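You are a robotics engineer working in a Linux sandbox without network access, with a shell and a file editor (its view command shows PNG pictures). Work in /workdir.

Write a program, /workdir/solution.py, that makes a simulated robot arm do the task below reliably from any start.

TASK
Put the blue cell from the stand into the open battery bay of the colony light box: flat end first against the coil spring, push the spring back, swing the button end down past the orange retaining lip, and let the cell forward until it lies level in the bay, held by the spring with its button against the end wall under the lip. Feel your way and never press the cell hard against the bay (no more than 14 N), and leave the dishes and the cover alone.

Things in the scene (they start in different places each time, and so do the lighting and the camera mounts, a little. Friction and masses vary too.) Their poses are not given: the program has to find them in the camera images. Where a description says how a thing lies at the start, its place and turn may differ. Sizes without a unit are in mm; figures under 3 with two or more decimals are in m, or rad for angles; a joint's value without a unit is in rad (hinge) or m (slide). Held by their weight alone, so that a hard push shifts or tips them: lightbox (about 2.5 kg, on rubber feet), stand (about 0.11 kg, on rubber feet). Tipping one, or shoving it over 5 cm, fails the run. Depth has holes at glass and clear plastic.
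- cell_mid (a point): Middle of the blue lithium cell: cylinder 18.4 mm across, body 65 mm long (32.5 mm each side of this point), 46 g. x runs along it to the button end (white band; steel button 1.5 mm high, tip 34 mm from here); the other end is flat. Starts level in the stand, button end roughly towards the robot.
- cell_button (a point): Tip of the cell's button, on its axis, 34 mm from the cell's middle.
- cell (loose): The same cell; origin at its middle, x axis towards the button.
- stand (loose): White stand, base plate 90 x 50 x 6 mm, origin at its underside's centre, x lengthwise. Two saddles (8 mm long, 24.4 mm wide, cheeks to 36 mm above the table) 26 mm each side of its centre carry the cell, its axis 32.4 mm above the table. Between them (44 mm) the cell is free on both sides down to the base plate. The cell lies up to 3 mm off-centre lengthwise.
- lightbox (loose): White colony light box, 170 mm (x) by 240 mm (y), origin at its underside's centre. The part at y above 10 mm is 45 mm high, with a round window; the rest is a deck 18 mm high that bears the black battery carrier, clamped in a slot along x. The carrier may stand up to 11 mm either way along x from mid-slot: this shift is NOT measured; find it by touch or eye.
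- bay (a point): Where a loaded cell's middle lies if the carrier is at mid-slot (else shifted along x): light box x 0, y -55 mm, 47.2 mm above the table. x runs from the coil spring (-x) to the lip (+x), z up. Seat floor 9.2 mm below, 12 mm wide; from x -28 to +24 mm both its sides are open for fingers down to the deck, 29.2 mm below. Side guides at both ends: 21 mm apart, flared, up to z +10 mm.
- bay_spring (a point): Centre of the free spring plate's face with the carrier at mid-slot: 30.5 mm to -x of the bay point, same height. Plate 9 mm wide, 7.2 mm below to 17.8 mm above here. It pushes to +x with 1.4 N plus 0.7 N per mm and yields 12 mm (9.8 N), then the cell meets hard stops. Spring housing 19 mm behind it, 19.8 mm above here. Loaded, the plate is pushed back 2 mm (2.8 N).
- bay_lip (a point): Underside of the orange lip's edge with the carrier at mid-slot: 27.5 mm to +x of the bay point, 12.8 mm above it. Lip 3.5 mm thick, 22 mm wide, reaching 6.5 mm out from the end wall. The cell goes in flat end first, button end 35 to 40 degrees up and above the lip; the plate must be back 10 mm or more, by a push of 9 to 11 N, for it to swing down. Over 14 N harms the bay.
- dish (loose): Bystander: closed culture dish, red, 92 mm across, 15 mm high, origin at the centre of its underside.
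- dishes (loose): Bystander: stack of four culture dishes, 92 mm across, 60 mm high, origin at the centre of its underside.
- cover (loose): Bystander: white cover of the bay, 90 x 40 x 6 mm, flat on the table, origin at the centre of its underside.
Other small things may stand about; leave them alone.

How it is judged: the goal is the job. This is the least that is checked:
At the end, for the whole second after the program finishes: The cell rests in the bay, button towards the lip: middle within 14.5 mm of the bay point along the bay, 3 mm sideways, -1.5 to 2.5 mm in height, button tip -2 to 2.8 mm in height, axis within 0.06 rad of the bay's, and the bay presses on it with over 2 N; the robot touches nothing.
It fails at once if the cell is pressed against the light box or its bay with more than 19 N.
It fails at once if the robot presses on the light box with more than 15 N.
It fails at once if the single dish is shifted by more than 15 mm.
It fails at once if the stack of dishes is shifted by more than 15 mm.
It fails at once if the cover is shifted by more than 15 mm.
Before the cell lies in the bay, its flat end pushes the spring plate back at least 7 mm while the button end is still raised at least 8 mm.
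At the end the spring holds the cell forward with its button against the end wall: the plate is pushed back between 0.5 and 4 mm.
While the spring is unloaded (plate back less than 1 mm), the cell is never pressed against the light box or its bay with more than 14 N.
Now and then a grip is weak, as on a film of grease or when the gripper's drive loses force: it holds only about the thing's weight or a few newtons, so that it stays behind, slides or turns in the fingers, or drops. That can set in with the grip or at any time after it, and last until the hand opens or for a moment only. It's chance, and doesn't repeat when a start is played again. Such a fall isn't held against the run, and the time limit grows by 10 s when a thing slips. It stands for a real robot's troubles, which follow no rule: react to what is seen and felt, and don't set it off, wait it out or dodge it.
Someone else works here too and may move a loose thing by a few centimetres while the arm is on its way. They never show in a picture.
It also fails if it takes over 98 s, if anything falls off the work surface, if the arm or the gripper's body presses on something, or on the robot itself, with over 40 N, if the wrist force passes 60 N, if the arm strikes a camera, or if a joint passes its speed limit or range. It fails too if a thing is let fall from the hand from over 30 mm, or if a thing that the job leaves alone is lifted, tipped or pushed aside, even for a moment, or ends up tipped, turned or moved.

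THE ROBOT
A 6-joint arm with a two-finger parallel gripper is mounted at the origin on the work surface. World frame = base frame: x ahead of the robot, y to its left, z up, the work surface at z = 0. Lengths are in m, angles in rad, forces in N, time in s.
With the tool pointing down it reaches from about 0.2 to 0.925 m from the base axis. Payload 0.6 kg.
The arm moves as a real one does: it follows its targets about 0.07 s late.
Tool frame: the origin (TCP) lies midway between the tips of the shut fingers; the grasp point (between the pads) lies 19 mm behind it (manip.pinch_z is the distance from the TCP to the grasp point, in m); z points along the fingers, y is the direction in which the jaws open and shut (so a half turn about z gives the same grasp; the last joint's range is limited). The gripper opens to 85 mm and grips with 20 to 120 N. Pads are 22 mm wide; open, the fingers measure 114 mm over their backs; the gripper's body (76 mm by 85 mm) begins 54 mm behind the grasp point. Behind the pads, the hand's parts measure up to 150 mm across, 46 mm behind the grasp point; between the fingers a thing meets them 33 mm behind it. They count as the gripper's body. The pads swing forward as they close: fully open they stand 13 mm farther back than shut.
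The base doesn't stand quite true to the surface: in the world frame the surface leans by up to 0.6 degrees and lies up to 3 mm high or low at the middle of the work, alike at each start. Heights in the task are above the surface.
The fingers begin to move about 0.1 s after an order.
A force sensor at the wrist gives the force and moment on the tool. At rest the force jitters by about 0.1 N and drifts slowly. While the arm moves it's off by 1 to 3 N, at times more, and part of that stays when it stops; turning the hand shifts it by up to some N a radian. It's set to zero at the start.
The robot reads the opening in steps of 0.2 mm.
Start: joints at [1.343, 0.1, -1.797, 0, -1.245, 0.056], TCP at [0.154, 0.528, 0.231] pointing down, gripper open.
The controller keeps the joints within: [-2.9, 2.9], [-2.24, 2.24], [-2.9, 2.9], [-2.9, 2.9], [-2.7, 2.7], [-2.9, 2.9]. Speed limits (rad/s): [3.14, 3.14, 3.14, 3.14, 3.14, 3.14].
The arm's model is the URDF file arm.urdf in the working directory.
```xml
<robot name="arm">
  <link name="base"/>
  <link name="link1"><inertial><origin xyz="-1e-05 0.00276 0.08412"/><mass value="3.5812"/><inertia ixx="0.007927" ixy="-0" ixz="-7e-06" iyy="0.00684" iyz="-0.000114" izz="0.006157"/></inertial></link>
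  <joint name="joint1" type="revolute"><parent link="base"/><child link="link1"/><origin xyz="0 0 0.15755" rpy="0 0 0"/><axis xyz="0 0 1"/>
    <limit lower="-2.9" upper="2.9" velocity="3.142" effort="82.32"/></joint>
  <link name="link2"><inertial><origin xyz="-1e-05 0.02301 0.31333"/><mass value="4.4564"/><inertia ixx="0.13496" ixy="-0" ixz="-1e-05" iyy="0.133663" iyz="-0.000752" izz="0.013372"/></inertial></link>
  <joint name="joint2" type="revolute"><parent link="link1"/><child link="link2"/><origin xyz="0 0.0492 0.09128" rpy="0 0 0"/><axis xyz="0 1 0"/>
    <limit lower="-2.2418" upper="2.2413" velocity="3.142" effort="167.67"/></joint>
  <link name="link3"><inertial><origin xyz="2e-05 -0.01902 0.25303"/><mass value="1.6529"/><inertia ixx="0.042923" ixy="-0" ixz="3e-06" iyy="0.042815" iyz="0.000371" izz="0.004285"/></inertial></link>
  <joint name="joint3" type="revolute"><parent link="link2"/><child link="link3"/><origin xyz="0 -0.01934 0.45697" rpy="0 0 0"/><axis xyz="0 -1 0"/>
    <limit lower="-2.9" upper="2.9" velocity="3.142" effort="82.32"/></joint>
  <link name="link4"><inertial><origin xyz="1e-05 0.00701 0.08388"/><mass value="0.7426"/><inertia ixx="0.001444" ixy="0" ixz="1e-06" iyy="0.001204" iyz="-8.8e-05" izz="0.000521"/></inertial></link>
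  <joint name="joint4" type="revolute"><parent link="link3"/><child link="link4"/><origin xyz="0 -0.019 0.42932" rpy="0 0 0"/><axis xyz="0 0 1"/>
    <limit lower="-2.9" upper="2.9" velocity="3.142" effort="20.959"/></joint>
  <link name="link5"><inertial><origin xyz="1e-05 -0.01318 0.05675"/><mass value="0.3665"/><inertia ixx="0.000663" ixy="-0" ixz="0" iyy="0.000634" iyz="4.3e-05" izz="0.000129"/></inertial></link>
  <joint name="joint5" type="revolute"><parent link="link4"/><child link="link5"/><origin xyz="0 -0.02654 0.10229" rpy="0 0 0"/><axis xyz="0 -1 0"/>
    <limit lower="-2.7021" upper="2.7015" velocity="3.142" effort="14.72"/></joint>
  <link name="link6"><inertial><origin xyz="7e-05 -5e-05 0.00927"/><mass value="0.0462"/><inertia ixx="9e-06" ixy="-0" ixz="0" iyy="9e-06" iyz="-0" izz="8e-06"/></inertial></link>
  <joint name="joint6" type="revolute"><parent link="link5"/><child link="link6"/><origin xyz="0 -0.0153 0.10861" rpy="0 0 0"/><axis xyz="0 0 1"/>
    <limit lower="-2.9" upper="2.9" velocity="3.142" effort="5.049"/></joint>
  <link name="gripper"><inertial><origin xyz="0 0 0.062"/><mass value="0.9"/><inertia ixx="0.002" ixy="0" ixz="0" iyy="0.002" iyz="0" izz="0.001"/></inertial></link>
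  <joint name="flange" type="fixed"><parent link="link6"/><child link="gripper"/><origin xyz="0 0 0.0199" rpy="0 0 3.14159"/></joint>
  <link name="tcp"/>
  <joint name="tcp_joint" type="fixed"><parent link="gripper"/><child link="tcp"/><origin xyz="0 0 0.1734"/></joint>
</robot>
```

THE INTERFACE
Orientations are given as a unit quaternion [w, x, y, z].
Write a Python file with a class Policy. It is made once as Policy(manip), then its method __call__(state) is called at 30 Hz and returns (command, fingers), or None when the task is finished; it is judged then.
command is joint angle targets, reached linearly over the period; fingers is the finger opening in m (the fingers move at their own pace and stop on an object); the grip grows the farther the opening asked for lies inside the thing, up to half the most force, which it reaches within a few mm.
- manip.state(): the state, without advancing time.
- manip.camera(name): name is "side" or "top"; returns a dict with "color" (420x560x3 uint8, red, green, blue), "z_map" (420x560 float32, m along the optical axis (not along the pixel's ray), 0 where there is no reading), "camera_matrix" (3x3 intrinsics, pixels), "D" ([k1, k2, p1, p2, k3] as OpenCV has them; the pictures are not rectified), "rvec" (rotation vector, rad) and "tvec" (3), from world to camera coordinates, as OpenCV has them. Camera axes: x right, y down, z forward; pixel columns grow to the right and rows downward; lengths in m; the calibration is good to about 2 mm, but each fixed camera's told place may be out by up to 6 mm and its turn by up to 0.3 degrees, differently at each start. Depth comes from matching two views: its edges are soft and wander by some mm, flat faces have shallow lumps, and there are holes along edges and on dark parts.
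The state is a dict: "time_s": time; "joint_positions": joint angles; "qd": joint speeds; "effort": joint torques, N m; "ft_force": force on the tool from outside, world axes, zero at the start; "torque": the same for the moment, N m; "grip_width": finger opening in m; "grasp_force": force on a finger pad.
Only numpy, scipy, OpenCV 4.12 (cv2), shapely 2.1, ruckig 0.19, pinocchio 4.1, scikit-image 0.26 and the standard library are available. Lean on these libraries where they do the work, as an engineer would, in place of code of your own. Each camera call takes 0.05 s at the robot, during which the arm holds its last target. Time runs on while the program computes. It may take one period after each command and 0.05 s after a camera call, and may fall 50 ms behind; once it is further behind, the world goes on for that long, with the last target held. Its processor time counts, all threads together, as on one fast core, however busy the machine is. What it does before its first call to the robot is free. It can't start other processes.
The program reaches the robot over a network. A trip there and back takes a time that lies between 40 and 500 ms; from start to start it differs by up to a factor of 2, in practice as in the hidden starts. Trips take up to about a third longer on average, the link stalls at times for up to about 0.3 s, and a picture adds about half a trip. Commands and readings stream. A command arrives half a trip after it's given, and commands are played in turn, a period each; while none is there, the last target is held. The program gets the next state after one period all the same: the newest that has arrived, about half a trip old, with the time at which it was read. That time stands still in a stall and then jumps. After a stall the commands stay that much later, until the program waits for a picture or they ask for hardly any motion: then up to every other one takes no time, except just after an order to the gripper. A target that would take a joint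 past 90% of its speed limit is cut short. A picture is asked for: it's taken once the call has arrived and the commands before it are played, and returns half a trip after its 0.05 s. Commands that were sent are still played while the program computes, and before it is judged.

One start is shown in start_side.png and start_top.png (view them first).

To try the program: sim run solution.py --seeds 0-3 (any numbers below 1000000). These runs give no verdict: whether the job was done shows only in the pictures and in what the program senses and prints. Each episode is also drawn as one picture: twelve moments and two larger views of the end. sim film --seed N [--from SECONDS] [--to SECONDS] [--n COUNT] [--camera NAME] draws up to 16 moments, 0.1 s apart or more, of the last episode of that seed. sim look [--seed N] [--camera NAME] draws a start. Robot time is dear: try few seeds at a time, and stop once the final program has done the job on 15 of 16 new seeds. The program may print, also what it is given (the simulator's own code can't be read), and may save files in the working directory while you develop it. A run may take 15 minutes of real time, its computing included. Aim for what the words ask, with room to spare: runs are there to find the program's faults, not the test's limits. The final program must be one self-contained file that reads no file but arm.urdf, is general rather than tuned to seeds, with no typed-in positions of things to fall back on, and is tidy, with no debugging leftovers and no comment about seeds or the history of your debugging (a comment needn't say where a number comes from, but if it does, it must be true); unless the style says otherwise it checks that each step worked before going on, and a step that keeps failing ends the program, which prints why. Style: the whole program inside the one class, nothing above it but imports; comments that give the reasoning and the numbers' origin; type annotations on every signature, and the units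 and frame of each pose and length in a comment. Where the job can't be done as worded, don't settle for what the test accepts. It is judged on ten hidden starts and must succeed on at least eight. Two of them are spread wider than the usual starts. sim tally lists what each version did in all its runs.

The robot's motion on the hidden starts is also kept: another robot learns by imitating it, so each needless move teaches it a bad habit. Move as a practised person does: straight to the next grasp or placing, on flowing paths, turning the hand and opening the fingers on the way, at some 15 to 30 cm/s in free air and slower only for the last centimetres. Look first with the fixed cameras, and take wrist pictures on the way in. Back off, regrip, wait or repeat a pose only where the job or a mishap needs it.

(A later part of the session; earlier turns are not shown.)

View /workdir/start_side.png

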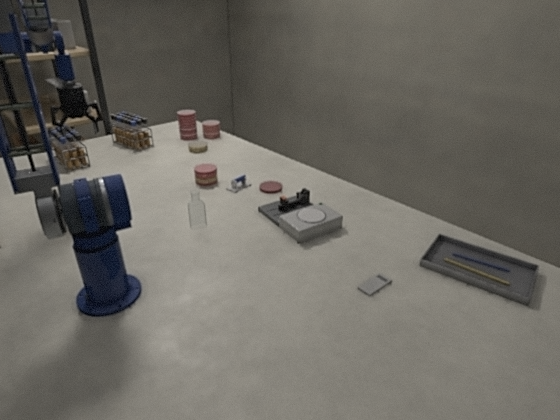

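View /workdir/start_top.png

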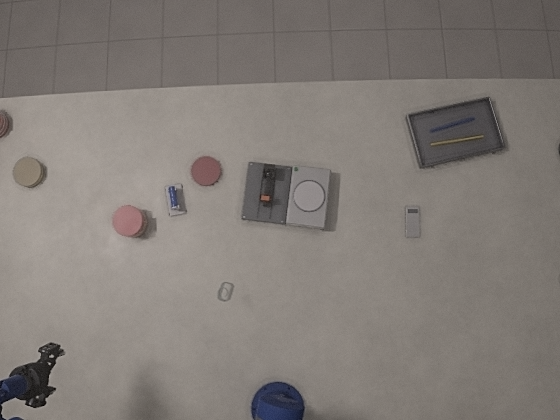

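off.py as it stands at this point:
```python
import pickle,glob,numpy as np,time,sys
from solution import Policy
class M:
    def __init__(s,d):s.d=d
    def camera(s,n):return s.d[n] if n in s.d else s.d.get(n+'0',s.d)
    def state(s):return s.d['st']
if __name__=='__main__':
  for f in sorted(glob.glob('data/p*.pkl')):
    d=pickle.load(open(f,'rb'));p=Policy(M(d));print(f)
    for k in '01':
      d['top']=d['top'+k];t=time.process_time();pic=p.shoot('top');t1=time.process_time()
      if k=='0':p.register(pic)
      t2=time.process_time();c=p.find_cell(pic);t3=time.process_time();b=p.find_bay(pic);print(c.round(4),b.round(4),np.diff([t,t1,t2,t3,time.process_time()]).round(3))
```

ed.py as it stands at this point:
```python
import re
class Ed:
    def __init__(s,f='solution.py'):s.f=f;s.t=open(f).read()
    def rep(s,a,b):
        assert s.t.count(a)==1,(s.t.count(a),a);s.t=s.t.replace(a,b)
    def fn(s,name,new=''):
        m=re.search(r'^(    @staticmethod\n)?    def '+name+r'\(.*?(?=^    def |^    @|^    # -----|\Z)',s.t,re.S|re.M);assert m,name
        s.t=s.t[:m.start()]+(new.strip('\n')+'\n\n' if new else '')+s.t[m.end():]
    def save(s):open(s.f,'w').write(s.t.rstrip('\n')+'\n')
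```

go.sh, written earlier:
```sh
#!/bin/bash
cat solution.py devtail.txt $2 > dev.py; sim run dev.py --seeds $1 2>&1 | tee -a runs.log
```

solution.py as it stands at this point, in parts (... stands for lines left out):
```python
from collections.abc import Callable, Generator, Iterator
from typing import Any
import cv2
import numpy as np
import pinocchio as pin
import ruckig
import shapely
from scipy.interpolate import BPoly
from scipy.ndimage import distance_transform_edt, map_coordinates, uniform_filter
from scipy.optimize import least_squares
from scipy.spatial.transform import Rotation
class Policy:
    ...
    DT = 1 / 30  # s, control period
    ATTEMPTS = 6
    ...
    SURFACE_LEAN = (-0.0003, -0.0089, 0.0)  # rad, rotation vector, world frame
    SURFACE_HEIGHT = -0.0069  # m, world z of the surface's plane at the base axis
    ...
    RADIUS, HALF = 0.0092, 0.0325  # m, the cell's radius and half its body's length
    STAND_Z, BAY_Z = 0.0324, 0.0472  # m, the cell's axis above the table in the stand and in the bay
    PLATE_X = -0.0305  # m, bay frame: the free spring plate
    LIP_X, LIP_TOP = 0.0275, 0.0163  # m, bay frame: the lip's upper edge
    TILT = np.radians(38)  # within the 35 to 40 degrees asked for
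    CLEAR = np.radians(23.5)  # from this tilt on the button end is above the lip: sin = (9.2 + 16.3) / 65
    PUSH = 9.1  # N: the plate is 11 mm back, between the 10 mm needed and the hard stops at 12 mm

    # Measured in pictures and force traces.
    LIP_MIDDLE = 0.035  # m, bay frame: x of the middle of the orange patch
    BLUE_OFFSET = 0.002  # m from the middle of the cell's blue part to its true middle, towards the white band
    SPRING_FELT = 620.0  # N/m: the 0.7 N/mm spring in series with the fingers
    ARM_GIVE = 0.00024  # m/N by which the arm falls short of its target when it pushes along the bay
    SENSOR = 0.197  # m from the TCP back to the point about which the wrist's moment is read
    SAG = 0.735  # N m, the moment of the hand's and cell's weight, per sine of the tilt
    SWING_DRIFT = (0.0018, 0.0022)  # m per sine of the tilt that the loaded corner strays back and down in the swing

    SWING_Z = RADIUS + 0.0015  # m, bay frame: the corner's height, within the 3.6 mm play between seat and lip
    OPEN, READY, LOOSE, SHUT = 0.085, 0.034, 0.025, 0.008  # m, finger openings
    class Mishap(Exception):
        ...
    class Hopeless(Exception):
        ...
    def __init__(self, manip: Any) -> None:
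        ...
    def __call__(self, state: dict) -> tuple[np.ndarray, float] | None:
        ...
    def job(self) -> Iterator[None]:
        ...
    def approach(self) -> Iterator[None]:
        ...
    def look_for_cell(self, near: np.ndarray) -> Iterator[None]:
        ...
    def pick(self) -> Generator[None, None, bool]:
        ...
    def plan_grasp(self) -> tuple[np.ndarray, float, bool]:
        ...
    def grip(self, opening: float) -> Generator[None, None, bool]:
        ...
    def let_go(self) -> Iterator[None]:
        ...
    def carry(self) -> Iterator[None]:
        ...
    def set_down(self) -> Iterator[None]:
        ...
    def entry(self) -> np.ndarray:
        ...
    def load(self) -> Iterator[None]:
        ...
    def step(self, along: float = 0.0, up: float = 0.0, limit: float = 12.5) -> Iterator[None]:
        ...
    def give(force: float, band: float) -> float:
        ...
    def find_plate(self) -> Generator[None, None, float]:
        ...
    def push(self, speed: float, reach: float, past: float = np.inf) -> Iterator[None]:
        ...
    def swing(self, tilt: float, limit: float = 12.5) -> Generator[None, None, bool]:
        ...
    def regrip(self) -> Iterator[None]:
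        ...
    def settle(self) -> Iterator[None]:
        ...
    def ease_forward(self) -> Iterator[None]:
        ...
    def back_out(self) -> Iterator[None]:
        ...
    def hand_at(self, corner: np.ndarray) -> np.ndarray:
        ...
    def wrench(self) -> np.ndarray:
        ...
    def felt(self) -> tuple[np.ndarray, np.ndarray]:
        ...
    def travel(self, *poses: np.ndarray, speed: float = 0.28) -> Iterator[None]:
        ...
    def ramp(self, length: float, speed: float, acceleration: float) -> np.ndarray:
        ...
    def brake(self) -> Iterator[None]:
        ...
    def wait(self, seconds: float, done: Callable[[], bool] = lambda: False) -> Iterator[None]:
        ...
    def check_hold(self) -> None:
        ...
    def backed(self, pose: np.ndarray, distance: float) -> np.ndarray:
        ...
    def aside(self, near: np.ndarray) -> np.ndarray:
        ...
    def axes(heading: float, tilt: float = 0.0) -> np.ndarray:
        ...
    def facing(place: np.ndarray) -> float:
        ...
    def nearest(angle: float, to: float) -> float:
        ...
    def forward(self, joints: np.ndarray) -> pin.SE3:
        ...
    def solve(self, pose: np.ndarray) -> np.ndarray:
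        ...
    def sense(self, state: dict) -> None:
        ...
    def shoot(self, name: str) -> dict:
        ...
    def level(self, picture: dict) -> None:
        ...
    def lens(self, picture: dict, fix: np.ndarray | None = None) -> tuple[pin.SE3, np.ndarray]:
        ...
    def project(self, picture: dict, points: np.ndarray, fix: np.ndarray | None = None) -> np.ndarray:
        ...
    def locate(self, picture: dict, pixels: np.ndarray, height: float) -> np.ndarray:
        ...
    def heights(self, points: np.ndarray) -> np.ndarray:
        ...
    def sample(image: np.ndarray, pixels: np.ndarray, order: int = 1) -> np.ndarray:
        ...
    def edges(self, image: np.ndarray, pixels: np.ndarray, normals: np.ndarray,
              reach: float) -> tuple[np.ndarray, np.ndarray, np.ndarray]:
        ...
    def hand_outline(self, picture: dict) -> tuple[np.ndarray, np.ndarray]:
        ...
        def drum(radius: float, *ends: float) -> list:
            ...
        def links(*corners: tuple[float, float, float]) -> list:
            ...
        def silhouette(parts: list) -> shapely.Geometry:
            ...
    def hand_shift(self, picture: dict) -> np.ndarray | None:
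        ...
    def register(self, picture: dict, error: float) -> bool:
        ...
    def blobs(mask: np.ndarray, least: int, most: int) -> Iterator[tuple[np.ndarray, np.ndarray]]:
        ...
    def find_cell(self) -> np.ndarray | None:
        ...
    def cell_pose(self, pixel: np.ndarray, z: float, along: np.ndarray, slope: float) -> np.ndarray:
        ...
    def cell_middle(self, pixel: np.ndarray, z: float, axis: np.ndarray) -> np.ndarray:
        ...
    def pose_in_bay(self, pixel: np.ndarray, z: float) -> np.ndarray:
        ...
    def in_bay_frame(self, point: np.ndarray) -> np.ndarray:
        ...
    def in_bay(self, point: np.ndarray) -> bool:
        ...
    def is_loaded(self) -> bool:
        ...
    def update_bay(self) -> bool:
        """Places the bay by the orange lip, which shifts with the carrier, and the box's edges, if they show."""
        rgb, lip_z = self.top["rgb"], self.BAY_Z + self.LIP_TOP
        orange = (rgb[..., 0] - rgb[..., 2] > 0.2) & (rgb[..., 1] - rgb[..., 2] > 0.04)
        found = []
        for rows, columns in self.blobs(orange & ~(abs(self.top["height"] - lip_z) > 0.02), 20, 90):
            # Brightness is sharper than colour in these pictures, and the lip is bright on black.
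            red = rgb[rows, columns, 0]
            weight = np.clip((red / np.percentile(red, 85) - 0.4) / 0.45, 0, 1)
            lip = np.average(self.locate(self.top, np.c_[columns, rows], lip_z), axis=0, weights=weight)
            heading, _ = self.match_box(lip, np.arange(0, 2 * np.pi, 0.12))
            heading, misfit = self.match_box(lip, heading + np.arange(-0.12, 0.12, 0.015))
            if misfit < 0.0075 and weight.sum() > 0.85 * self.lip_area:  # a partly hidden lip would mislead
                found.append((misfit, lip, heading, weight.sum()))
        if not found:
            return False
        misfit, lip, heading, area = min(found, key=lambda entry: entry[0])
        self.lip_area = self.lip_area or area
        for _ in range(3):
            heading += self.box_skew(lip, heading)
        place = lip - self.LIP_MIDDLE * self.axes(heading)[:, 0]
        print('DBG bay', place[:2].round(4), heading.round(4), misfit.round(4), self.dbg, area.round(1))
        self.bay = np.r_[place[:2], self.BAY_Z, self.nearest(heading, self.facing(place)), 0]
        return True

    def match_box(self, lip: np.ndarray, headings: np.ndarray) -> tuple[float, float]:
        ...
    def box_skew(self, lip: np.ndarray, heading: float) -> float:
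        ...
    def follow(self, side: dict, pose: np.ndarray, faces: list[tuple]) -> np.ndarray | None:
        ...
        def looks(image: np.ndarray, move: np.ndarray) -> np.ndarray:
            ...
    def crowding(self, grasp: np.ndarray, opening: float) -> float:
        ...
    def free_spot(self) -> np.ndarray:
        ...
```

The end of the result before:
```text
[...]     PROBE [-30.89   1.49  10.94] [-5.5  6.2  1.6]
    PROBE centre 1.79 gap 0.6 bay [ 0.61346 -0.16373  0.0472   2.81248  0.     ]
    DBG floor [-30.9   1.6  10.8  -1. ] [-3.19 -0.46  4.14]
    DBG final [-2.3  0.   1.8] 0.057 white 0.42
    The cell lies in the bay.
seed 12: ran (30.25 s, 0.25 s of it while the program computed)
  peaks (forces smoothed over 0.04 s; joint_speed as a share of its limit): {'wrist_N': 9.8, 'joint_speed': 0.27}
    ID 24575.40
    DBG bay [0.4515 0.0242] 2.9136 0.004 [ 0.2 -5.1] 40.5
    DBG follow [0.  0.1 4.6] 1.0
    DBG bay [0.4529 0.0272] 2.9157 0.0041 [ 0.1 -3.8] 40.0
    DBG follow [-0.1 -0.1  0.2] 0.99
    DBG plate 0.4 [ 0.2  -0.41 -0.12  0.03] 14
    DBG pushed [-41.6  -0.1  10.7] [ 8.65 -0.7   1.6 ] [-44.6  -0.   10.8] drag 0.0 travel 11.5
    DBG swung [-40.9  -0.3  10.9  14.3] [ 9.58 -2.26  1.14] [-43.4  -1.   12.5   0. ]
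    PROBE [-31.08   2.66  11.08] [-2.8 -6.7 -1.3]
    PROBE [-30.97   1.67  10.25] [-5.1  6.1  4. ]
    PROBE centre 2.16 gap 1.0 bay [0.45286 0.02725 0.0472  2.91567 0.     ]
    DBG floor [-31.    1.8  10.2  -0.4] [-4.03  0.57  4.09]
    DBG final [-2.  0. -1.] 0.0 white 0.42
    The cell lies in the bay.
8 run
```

```bash
cd /workdir; cat > a7.py <<'E'
import pickle,numpy as np,cv2
from solution import Policy
from off import M
import solution,builtins
ids='24497.06 24504.72 24504.74 24504.67 24547.44 24558.40 24559.73 24575.40'.split();r=[];q=[]
for i in ids:
    log,pics=pickle.load(open(f'data/r{i}.pkl','rb'));im=np.full((400,450,3),255,np.uint8)
    L=[l for l in log if l['tag']=='load/_settle']
    for k in range(-4,5):cv2.line(im,(225+50*k,0),(225+50*k,400),(200,)*3 if k else(0,0,0));cv2.line(im,(0,200+50*k),(450,200+50*k),(200,)*3)
    cv2.polylines(im,[np.array([(225+5e4*l['at'][1],200-25*l['f'][1]) for l in L],np.int32)],False,(0,0,255));cv2.polylines(im,[np.array([(225+5e4*l['at'][1],200-1000*l['M'][2]) for l in L],np.int32)],False,(255,0,0));r.append(im)
    m=M(None);p=Policy(m);m.d=pics[0];p.shoot('top');m.d=pics[3];p.top=p.shoot('top');p.fix=pics[-1]['fix'];solution.print=lambda *a:0;p.update_bay()
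    for pic,z in((p.top,.0635),):
        y,x=np.meshgrid(np.arange(-.075,.075,.00035),np.arange(-.07,.07,.00035));P=p.bay[:3]+np.dstack([x,y,0*x+z-.0472])@p.axes(p.bay[3]).T
        im=cv2.remap(pic['color'][:,:,::-1].copy(),p.project(pic,P).reshape(*x.shape,2).astype(np.float32),None,cv2.INTER_NEAREST);im[:,214]=(0,255,0);q.append(im)
cv2.imwrite('pics/p.png',np.vstack([np.hstack(r[:4]),np.hstack(r[4:])]));cv2.imwrite('pics/q.png',np.vstack([np.hstack(q[:4]),np.hstack(q[4:])]))
E
python3 a7.py
```

View /workdir/pics/p.png

View /workdir/pics/q.png

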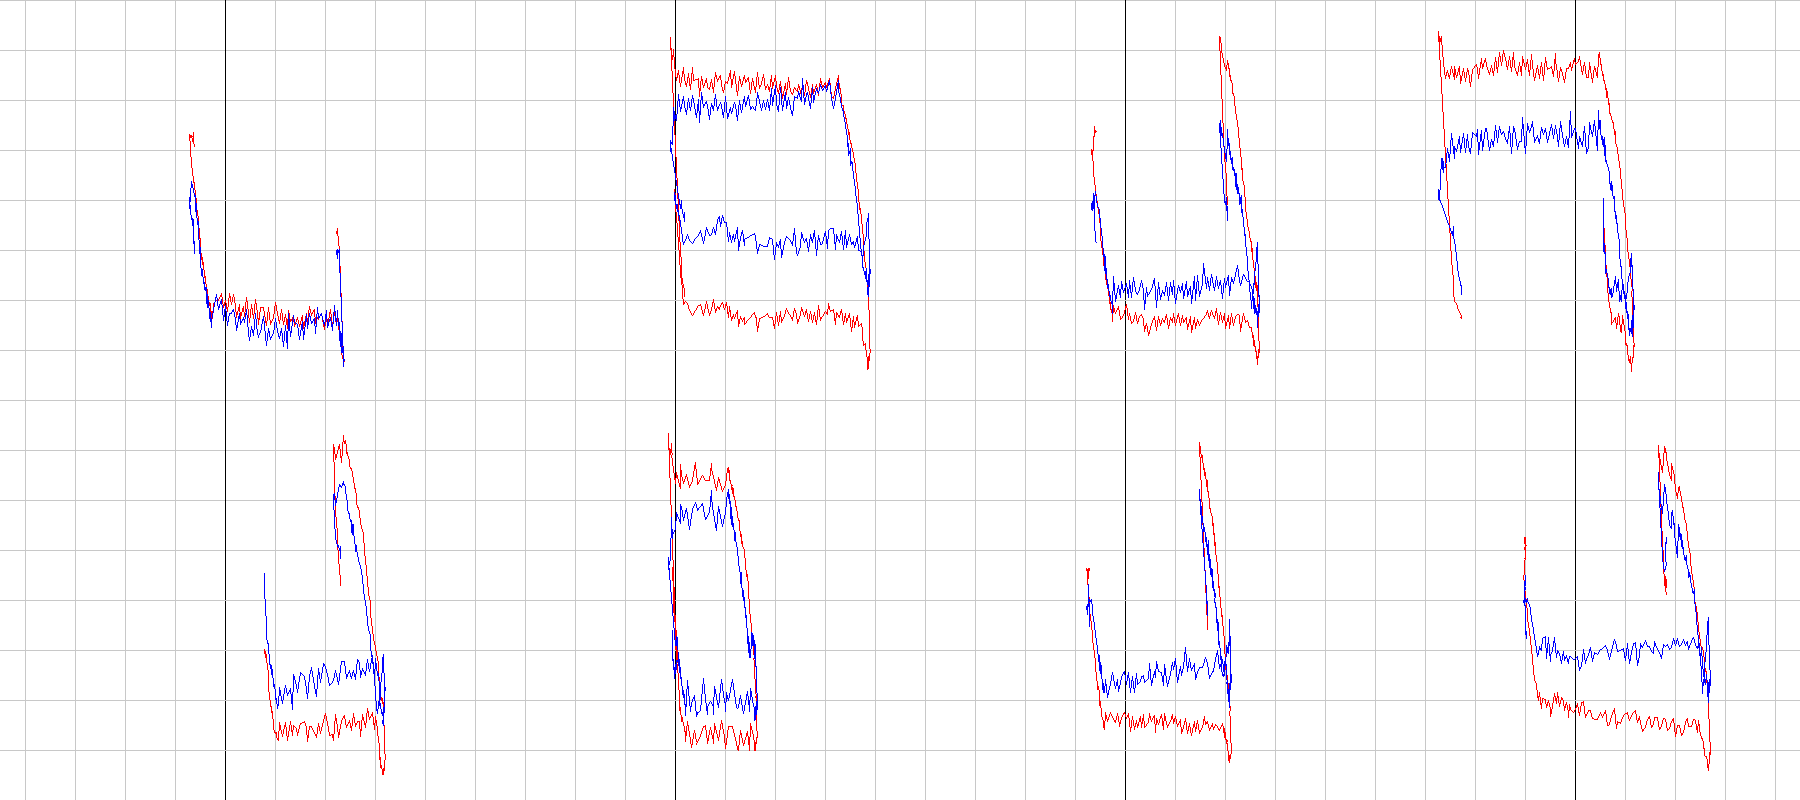

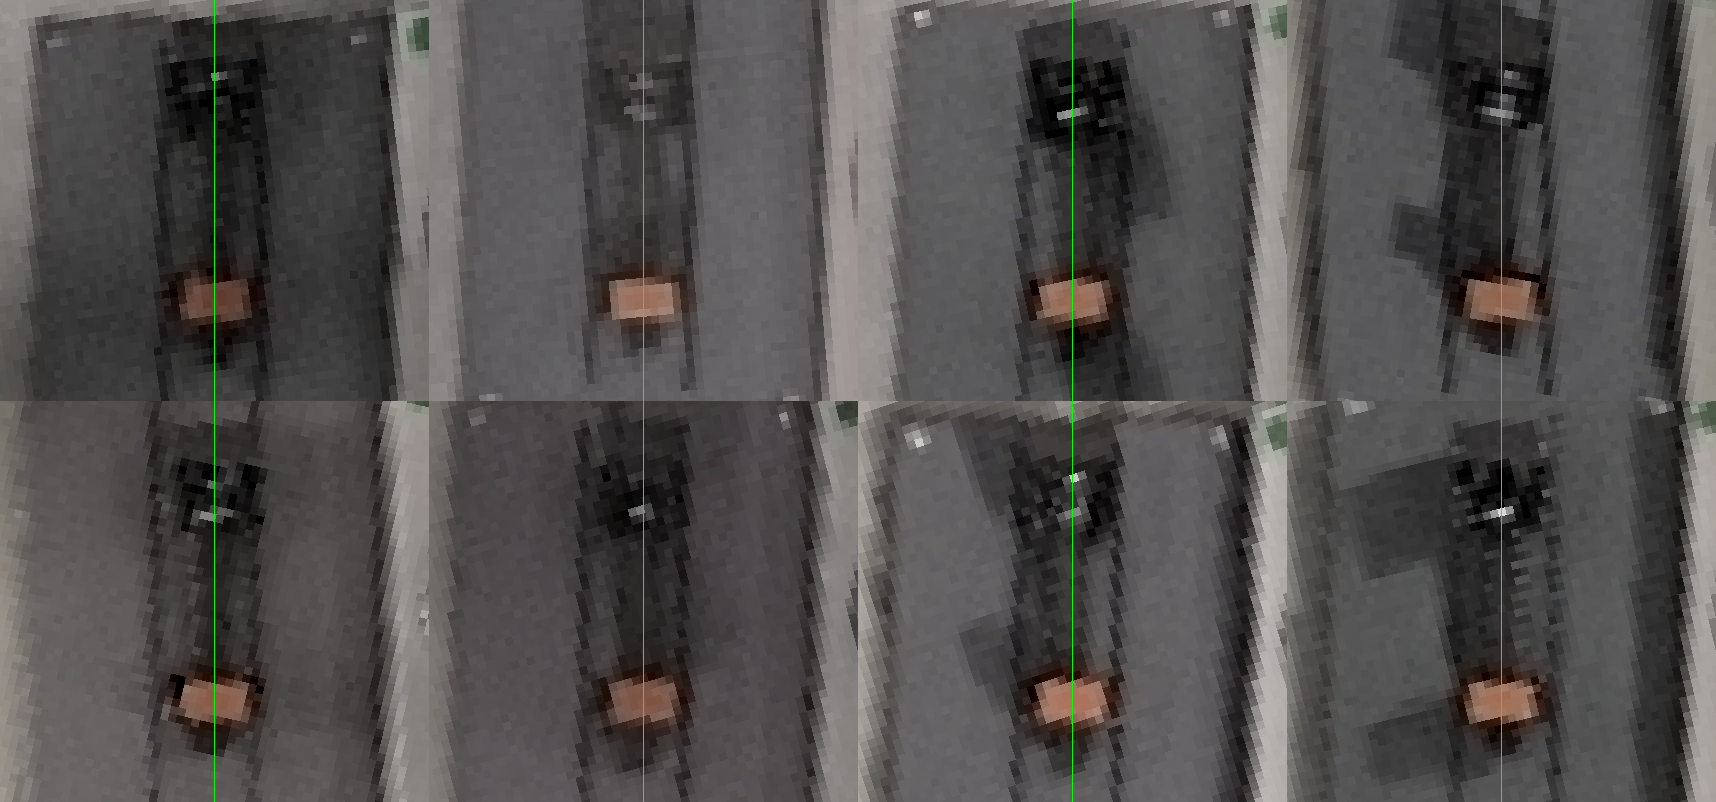

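```bash
cd /workdir; cat > p4.py <<'E'
from ed import Ed
e=Ed()
e.rep('''    BLUE_OFFSET =''','''    SIDE_BIAS = 0.0005  # m, bay frame: y of the guides' middle found by touch, on average, from that seen
    BLUE_OFFSET =''')
e.rep("place = lip - self.LIP_MIDDLE * self.axes(heading)[:, 0]","place = lip + self.axes(heading) @ [-self.LIP_MIDDLE, self.SIDE_BIAS, 0]")
e.save()
E
python3 p4.py
python3 - <<'E'
import pickle
for i,a,b in(('24301.15',5.6,6.3),('24504.67',10.6,13)):
  log,p=pickle.load(open(f'data/r{i}.pkl','rb'))
  for l in log[::3]:
    if a<l['time_s']<b:print(round(l['time_s'],2),l['tag'],round(l['grip_width'],4),round(l['grasp_force'],1),(l['at']*1e3).round(1),l['f'].round(1))
E
mk(){ cat > f_$1.txt <<E

def fault(s,st):
    if not hasattr(s,'_f'):
        t=getattr(s,'_tag','')
        if $2: s._f=1; s._w=$3; print('FAULT',st['time_s'],s.target.round(3))
    elif s._f==1 and s.fingers>.02: s._f=2; s._w=None
    elif s._f==1 and $3>.02: return dict(st,grip_width=.008)
E
}
mk drop "t.startswith('carry') and s.target[1]<s.cell[1]-.05" .03
mk drop2 "t.startswith('carry') and s.target[1]<s.bay[1]+.10" .03
mk sw15 "t.startswith('swing') and s.target[4]<.28" .0178
mk sw30 "t.startswith('swing') and s.target[4]<.55" .0178
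mk fwd "t.startswith('ease')" .0178
F="grep -v -e DBG.fix -e DBG.follow -e DBG.bay"
./go.sh 13 f_drop.txt | $F; ./go.sh 14 f_sw15.txt | $F; ./go.sh 15 f_sw30.txt | $F; ./go.sh 16 f_fwd.txt | $F; ./go.sh 17 f_drop2.txt | $F
```

```text
5.67 carry/travel 0.0151 58.5 [ -39.2 -321.1   -5.7    0.4] [0.4 0.5 0.6]
5.78 carry/travel 0.0169 7.6 [-3.920e+01 -3.211e+02 -5.700e+00  3.000e-01] [ 0.   0.7 -0.4]
5.88 carry/travel 0.0171 3.2 [-3.920e+01 -3.211e+02 -5.100e+00  2.000e-01] [-0.3 -0.1 -1. ]
5.97 carry/travel 0.0171 2.9 [ -38.8 -321.    -0.9    1.5] [-0.2 -0.6 -1.1]
6.08 carry/travel 0.0159 0.0 [ -38.6 -320.2   10.3    3.9] [-0.1  0.3 -0.6]
6.17 brake 0.0079 0.0 [ -38.7 -315.9   28.1   12.9] [-0.   0.7 -0.4]
6.28 brake 0.0079 0.0 [ -38.8 -302.4   47.7   40.5] [ 0.1 -2.3 -0. ]
10.62 push/step 0.0151 58.5 [-36.    0.   10.7 664.7] [3.8 0.2 1.3]
10.72 push/step 0.0151 58.5 [-36.8   0.   10.7 664.7] [4.3 0.4 1.2]
10.82 push/step 0.0151 58.5 [-37.6   0.   10.7 664.8] [5.  0.2 1.2]
10.93 push/step 0.0151 58.5 [-38.4   0.   10.7 665. ] [5.5 0.4 1. ]
11.03 push/step 0.0151 58.5 [-39.    0.   10.7 665.5] [5.8 0.  1.4]
11.13 push/step 0.0151 58.5 [-39.6   0.   10.7 666.1] [6.3 0.2 1.3]
11.23 push/step 0.0151 58.5 [-40.3   0.   10.7 666.6] [ 6.6 -0.1  1.6]
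11.33 back_out/step 0.0159 30.3 [-41.6   0.   10.8 665. ] [3.3 0.5 1.6]
11.43 back_out/step 0.0149 58.5 [-42.9   0.   10.3 663.1] [ 4.1  0.1 -1.6]
11.53 back_out/step 0.0149 58.5 [-43.6   0.   10.3 663.8] [ 4.5  0.7 -1.9]
11.62 back_out/step 0.0149 58.5 [-44.1   0.   10.3 664.1] [ 4.5  0.7 -2.1]
11.72 back_out/step 0.0149 58.6 [-4.220e+01 -2.000e-01  1.020e+01  6.656e+02] [ 3.5  1.5 -1.2]
11.83 back_out/step 0.0149 58.6 [-4.150e+01 -2.000e-01  1.040e+01  6.647e+02] [ 3.   1.3 -1.6]
11.92 back_out/step 0.0149 58.7 [-4.100e+01 -3.000e-01  1.050e+01  6.644e+02] [ 2.8  0.9 -1.6]
12.03 let_go 0.0149 58.7 [-4.030e+01 -4.000e-01  1.070e+01  6.641e+02] [ 2.4  0.8 -1.3]
12.12 let_go 0.0149 58.7 [-3.960e+01 -4.000e-01  1.080e+01  6.639e+02] [ 1.9  0.3 -1. ]
12.23 let_go 0.0149 58.7 [-3.890e+01 -5.000e-01  1.090e+01  6.637e+02] [ 1.5  0.3 -0.9]
12.32 let_go 0.0149 58.8 [-3.840e+01 -4.000e-01  1.100e+01  6.636e+02] [ 0.9 -0.2 -0.4]
12.43 look_for_cell/travel 0.0246 0.0 [-3.840e+01 -2.000e-01  1.110e+01  6.633e+02] [0.1 0.3 0.4]
12.52 look_for_cell/travel 0.025 0.0 [-3.840e+01 -1.000e-01  1.110e+01  6.633e+02] [-0.1  0.4  0.7]
12.61 look_for_cell/travel 0.025 0.0 [-38.4   0.   11.1 663.3] [0.1 0.3 0.4]
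12.72 look_for_cell/travel 0.025 0.0 [-3.840e+01  1.000e-01  1.110e+01  6.633e+02] [0.  0.4 0.5]
12.83 look_for_cell/travel 0.025 0.0 [-3.810e+01  1.000e-01  1.140e+01  6.648e+02] [0.1 0.  0.3]
12.93 look_for_cell/travel 0.025 0.0 [-3.970e+01  3.000e-01  1.420e+01  6.668e+02] [ 0.9  0.  -1.2]
seed 13: ran (27.8 s, 0.21 s of it while the program computed)
  peaks (forces smoothed over 0.04 s; joint_speed as a share of its limit): {'wrist_N': 9.91, 'joint_speed': 0.36}; upsets: ['lightbox was moved 32 mm at 6.1 s']
    ID 24706.03
    DBG cell z 0.0306 slope -0.02 size 0.0207 0.0578
    DBG cell z 0.0306 slope -0.02 size 0.0207 0.0578
    FAULT 5.7583 [0.55  0.211 0.098 3.436 0.134]
    At 5.8 s the cell slipped out of the fingers.
    DBG cell z 0.0079 slope -0.03 size 0.0199 0.0572
    DBG final [  38.  -159.9  -38. ] 0.0 white 0.38
    DBG crowding [0.0002 0.0004 0.0004 0.0006]
    DBG plate -0.3 [-1.29 -0.91 -0.65 -0.01] 14
    DBG pushed [-42.7  -0.   10.7] [8.76 0.62 2.07] [-45.4   0.   10.8] drag 0.0 travel 12.0
    DBG swung [-41.2  -0.1  10.4  13.8] [ 9.37 -1.55  1.  ] [-44.3  -0.4  12.6   0. ]
    DBG wall [-31.6  -0.3  10.4  -1.8] [-0.62  1.79 -1.03] [-30.4  -0.6  10.2   0. ] 9.6
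    DBG floor [-31.6  -0.6   9.5   0.6] [0.45 1.42 5.04] [-32.1  -0.2   8.8   0. ]
    DBG cell z 0.0465 slope 0.08 size 0.0204 0.0512
    DBG inbay -4.0 -0.7
    DBG final [-4.  -0.  -0.7] 0.0 white 0.35
    The cell lies in the bay.
1 run
seed 14: ran (27.72 s, 0.13 s of it while the program computed)
  peaks (forces smoothed over 0.04 s; joint_speed as a share of its limit): {'wrist_N': 10.39, 'joint_speed': 0.23}
    ID 24754.15
    DBG cell z 0.0327 slope 0.0 size 0.0205 0.0568
    DBG cell z 0.0327 slope 0.0 size 0.0205 0.0567
    DBG plate 1.4 [ 0.08 -0.37 -0.8  -0.01] 14
    DBG pushed [-40.1   0.2  10.8] [ 8.62 -0.54  2.75] [-43.1  -0.   11.1] drag 0.0 travel 11.0
    FAULT 13.75 [ 0.66  -0.044  0.047  3.398  0.276]
    The cell slipped against the lip; gripping it anew.
    DBG pushed [-43.5   0.1   9.9] [ 8.63 -0.55 -0.2 ] [-46.6  -0.   10.2] drag 0.0 travel inf
    DBG swung [-43.8  -0.   10.4  14.8] [10.01  0.44  3.35] [-45.9  -0.   10.9  -0. ]
    DBG wall [-33.6  -0.1  10.3  -1. ] [ 1.14 -0.59  0.17] [-32.8   0.   10.2  -0. ] 10.2
    DBG floor [-33.6  -0.1   9.7  -0.1] [ 0.42 -1.43  4.76] [-33.8  -0.    8.7  -0. ]
    DBG cell z 0.0484 slope -0.02 size 0.0212 0.0538
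    DBG inbay -2.2 1.2
    DBG final [-2.2  0.   1.2] 0.036 white 0.52
    The cell lies in the bay.
1 run
seed 15: ran (18.47 s)
  peaks (forces smoothed over 0.04 s; joint_speed as a share of its limit): {'wrist_N': 10.11, 'joint_speed': 0.36}
    ID 24800.20
    DBG cell z 0.0327 slope 0.09 size 0.0198 0.0569
    DBG cell z 0.0327 slope 0.09 size 0.0198 0.0569
    DBG plate 0.8 [-0.01  0.52 -0.45  0.01] 14
    DBG pushed [-41.1  -0.   10.8] [8.65 0.21 2.51] [-43.9   0.   10.9] drag 0.0 travel 11.4
    FAULT 11.3417 [ 0.635 -0.117  0.057  2.824  0.546]
    At 11.6 s the cell slid in the fingers during the swing.
    Giving up: the cell is nowhere in sight.
1 run
seed 16: ran (20.98 s, 0.18 s of it while the program computed)
  peaks (forces smoothed over 0.04 s; joint_speed as a share of its limit): {'wrist_N': 11.41, 'joint_speed': 0.3}; upsets: ['lightbox was moved 20 mm at 6.5 s']
    ID 24833.63
    DBG cell z 0.0322 slope 0.05 size 0.0211 0.0579
    DBG cell z 0.0322 slope 0.05 size 0.0211 0.0578
    DBG plate -0.4 [ 0.83 -0.34 -0.01 -0.05] 13
    DBG pushed [-41.4  -0.5  10.8] [10.61 -1.65  2.67] [-44.7  -0.2  11. ] drag 2.0 travel 10.5
    DBG swung [-40.2  -1.2  10.5  13.5] [10.26 -0.13  1.7 ] [-43.6  -0.3  12.9   0. ]
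    FAULT 15.6833 [ 0.585 -0.208  0.038  3.035  0.   ]
    DBG wall [-42.   -1.1  11.1   2.5] [ 0.75 -1.02  0.09] [-40.6  -0.3  12.2   0. ] -1.8
    The spring's force went too soon; gripping the cell anew.
    DBG floor [-41.8  -1.3  10.9   3.3] [ 4.28 -3.15  4.01] [-41.6  -1.3  10.3   2.5]
    DBG cell z 0.0474 slope -0.02 size 0.0207 0.0548
    DBG inbay -2.8 0.2
    DBG final [-2.8  0.   0.2] 0.006 white 0.5
    The cell lies in the bay.
1 run
seed 17: ran (39.88 s, 0.23 s of it while the program computed)
  peaks (forces smoothed over 0.04 s; joint_speed as a share of its limit): {'wrist_N': 20.21, 'joint_speed': 0.45}
    ID 24869.64
    DBG cell z 0.0322 slope 0.02 size 0.0186 0.0565
    DBG cell z 0.0322 slope 0.02 size 0.0186 0.0565
    FAULT 6.45 [ 0.621 -0.07   0.122  3.142  0.472]
    At 6.5 s the cell slipped out of the fingers.
    DBG cell z 0.028 slope -0.01 size 0.0196 0.0584
    DBG final [ 43.3 -23.9 -19.2] 0.0 white 0.33
    DBG crowding [0.0244 0.0007 0.0004 0.0007]
    DBG cell z 0.01 slope 0.04 size 0.0195 0.0564
    DBG final [181.6 -42.2 -38. ] 0.0 white 0.34
    DBG crowding [0.0006 0.0004 0.0004 0.0003]
    DBG plate -2.4 [-0.18  0.21 -0.6   0.  ] 14
    DBG pushed [-44.2   0.3  10.7] [8.66 0.23 1.58] [-47.    0.   10.8] drag 0.0 travel 11.3
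    DBG swung [-42.9   0.2  11.2  11.5] [9.71 1.47 2.8 ] [-45.3   0.9  13.    0. ]
    DBG wall [-33.6   0.7  10.3  -1.1] [ 1.15 -2.06  0.04] [-32.8   0.9  10.3   0. ] 9.3
    DBG floor [-33.5   1.    9.8  -0.5] [ 0.24 -2.35  4.23] [-33.5   0.5   8.9   0. ]
    DBG cell z 0.0487 slope -0.1 size 0.0203 0.0493
    DBG inbay 0.6 1.5
    DBG final [0.6 0.  1.5] 0.048 white 0.42
    The cell lies in the bay.
1 run
```

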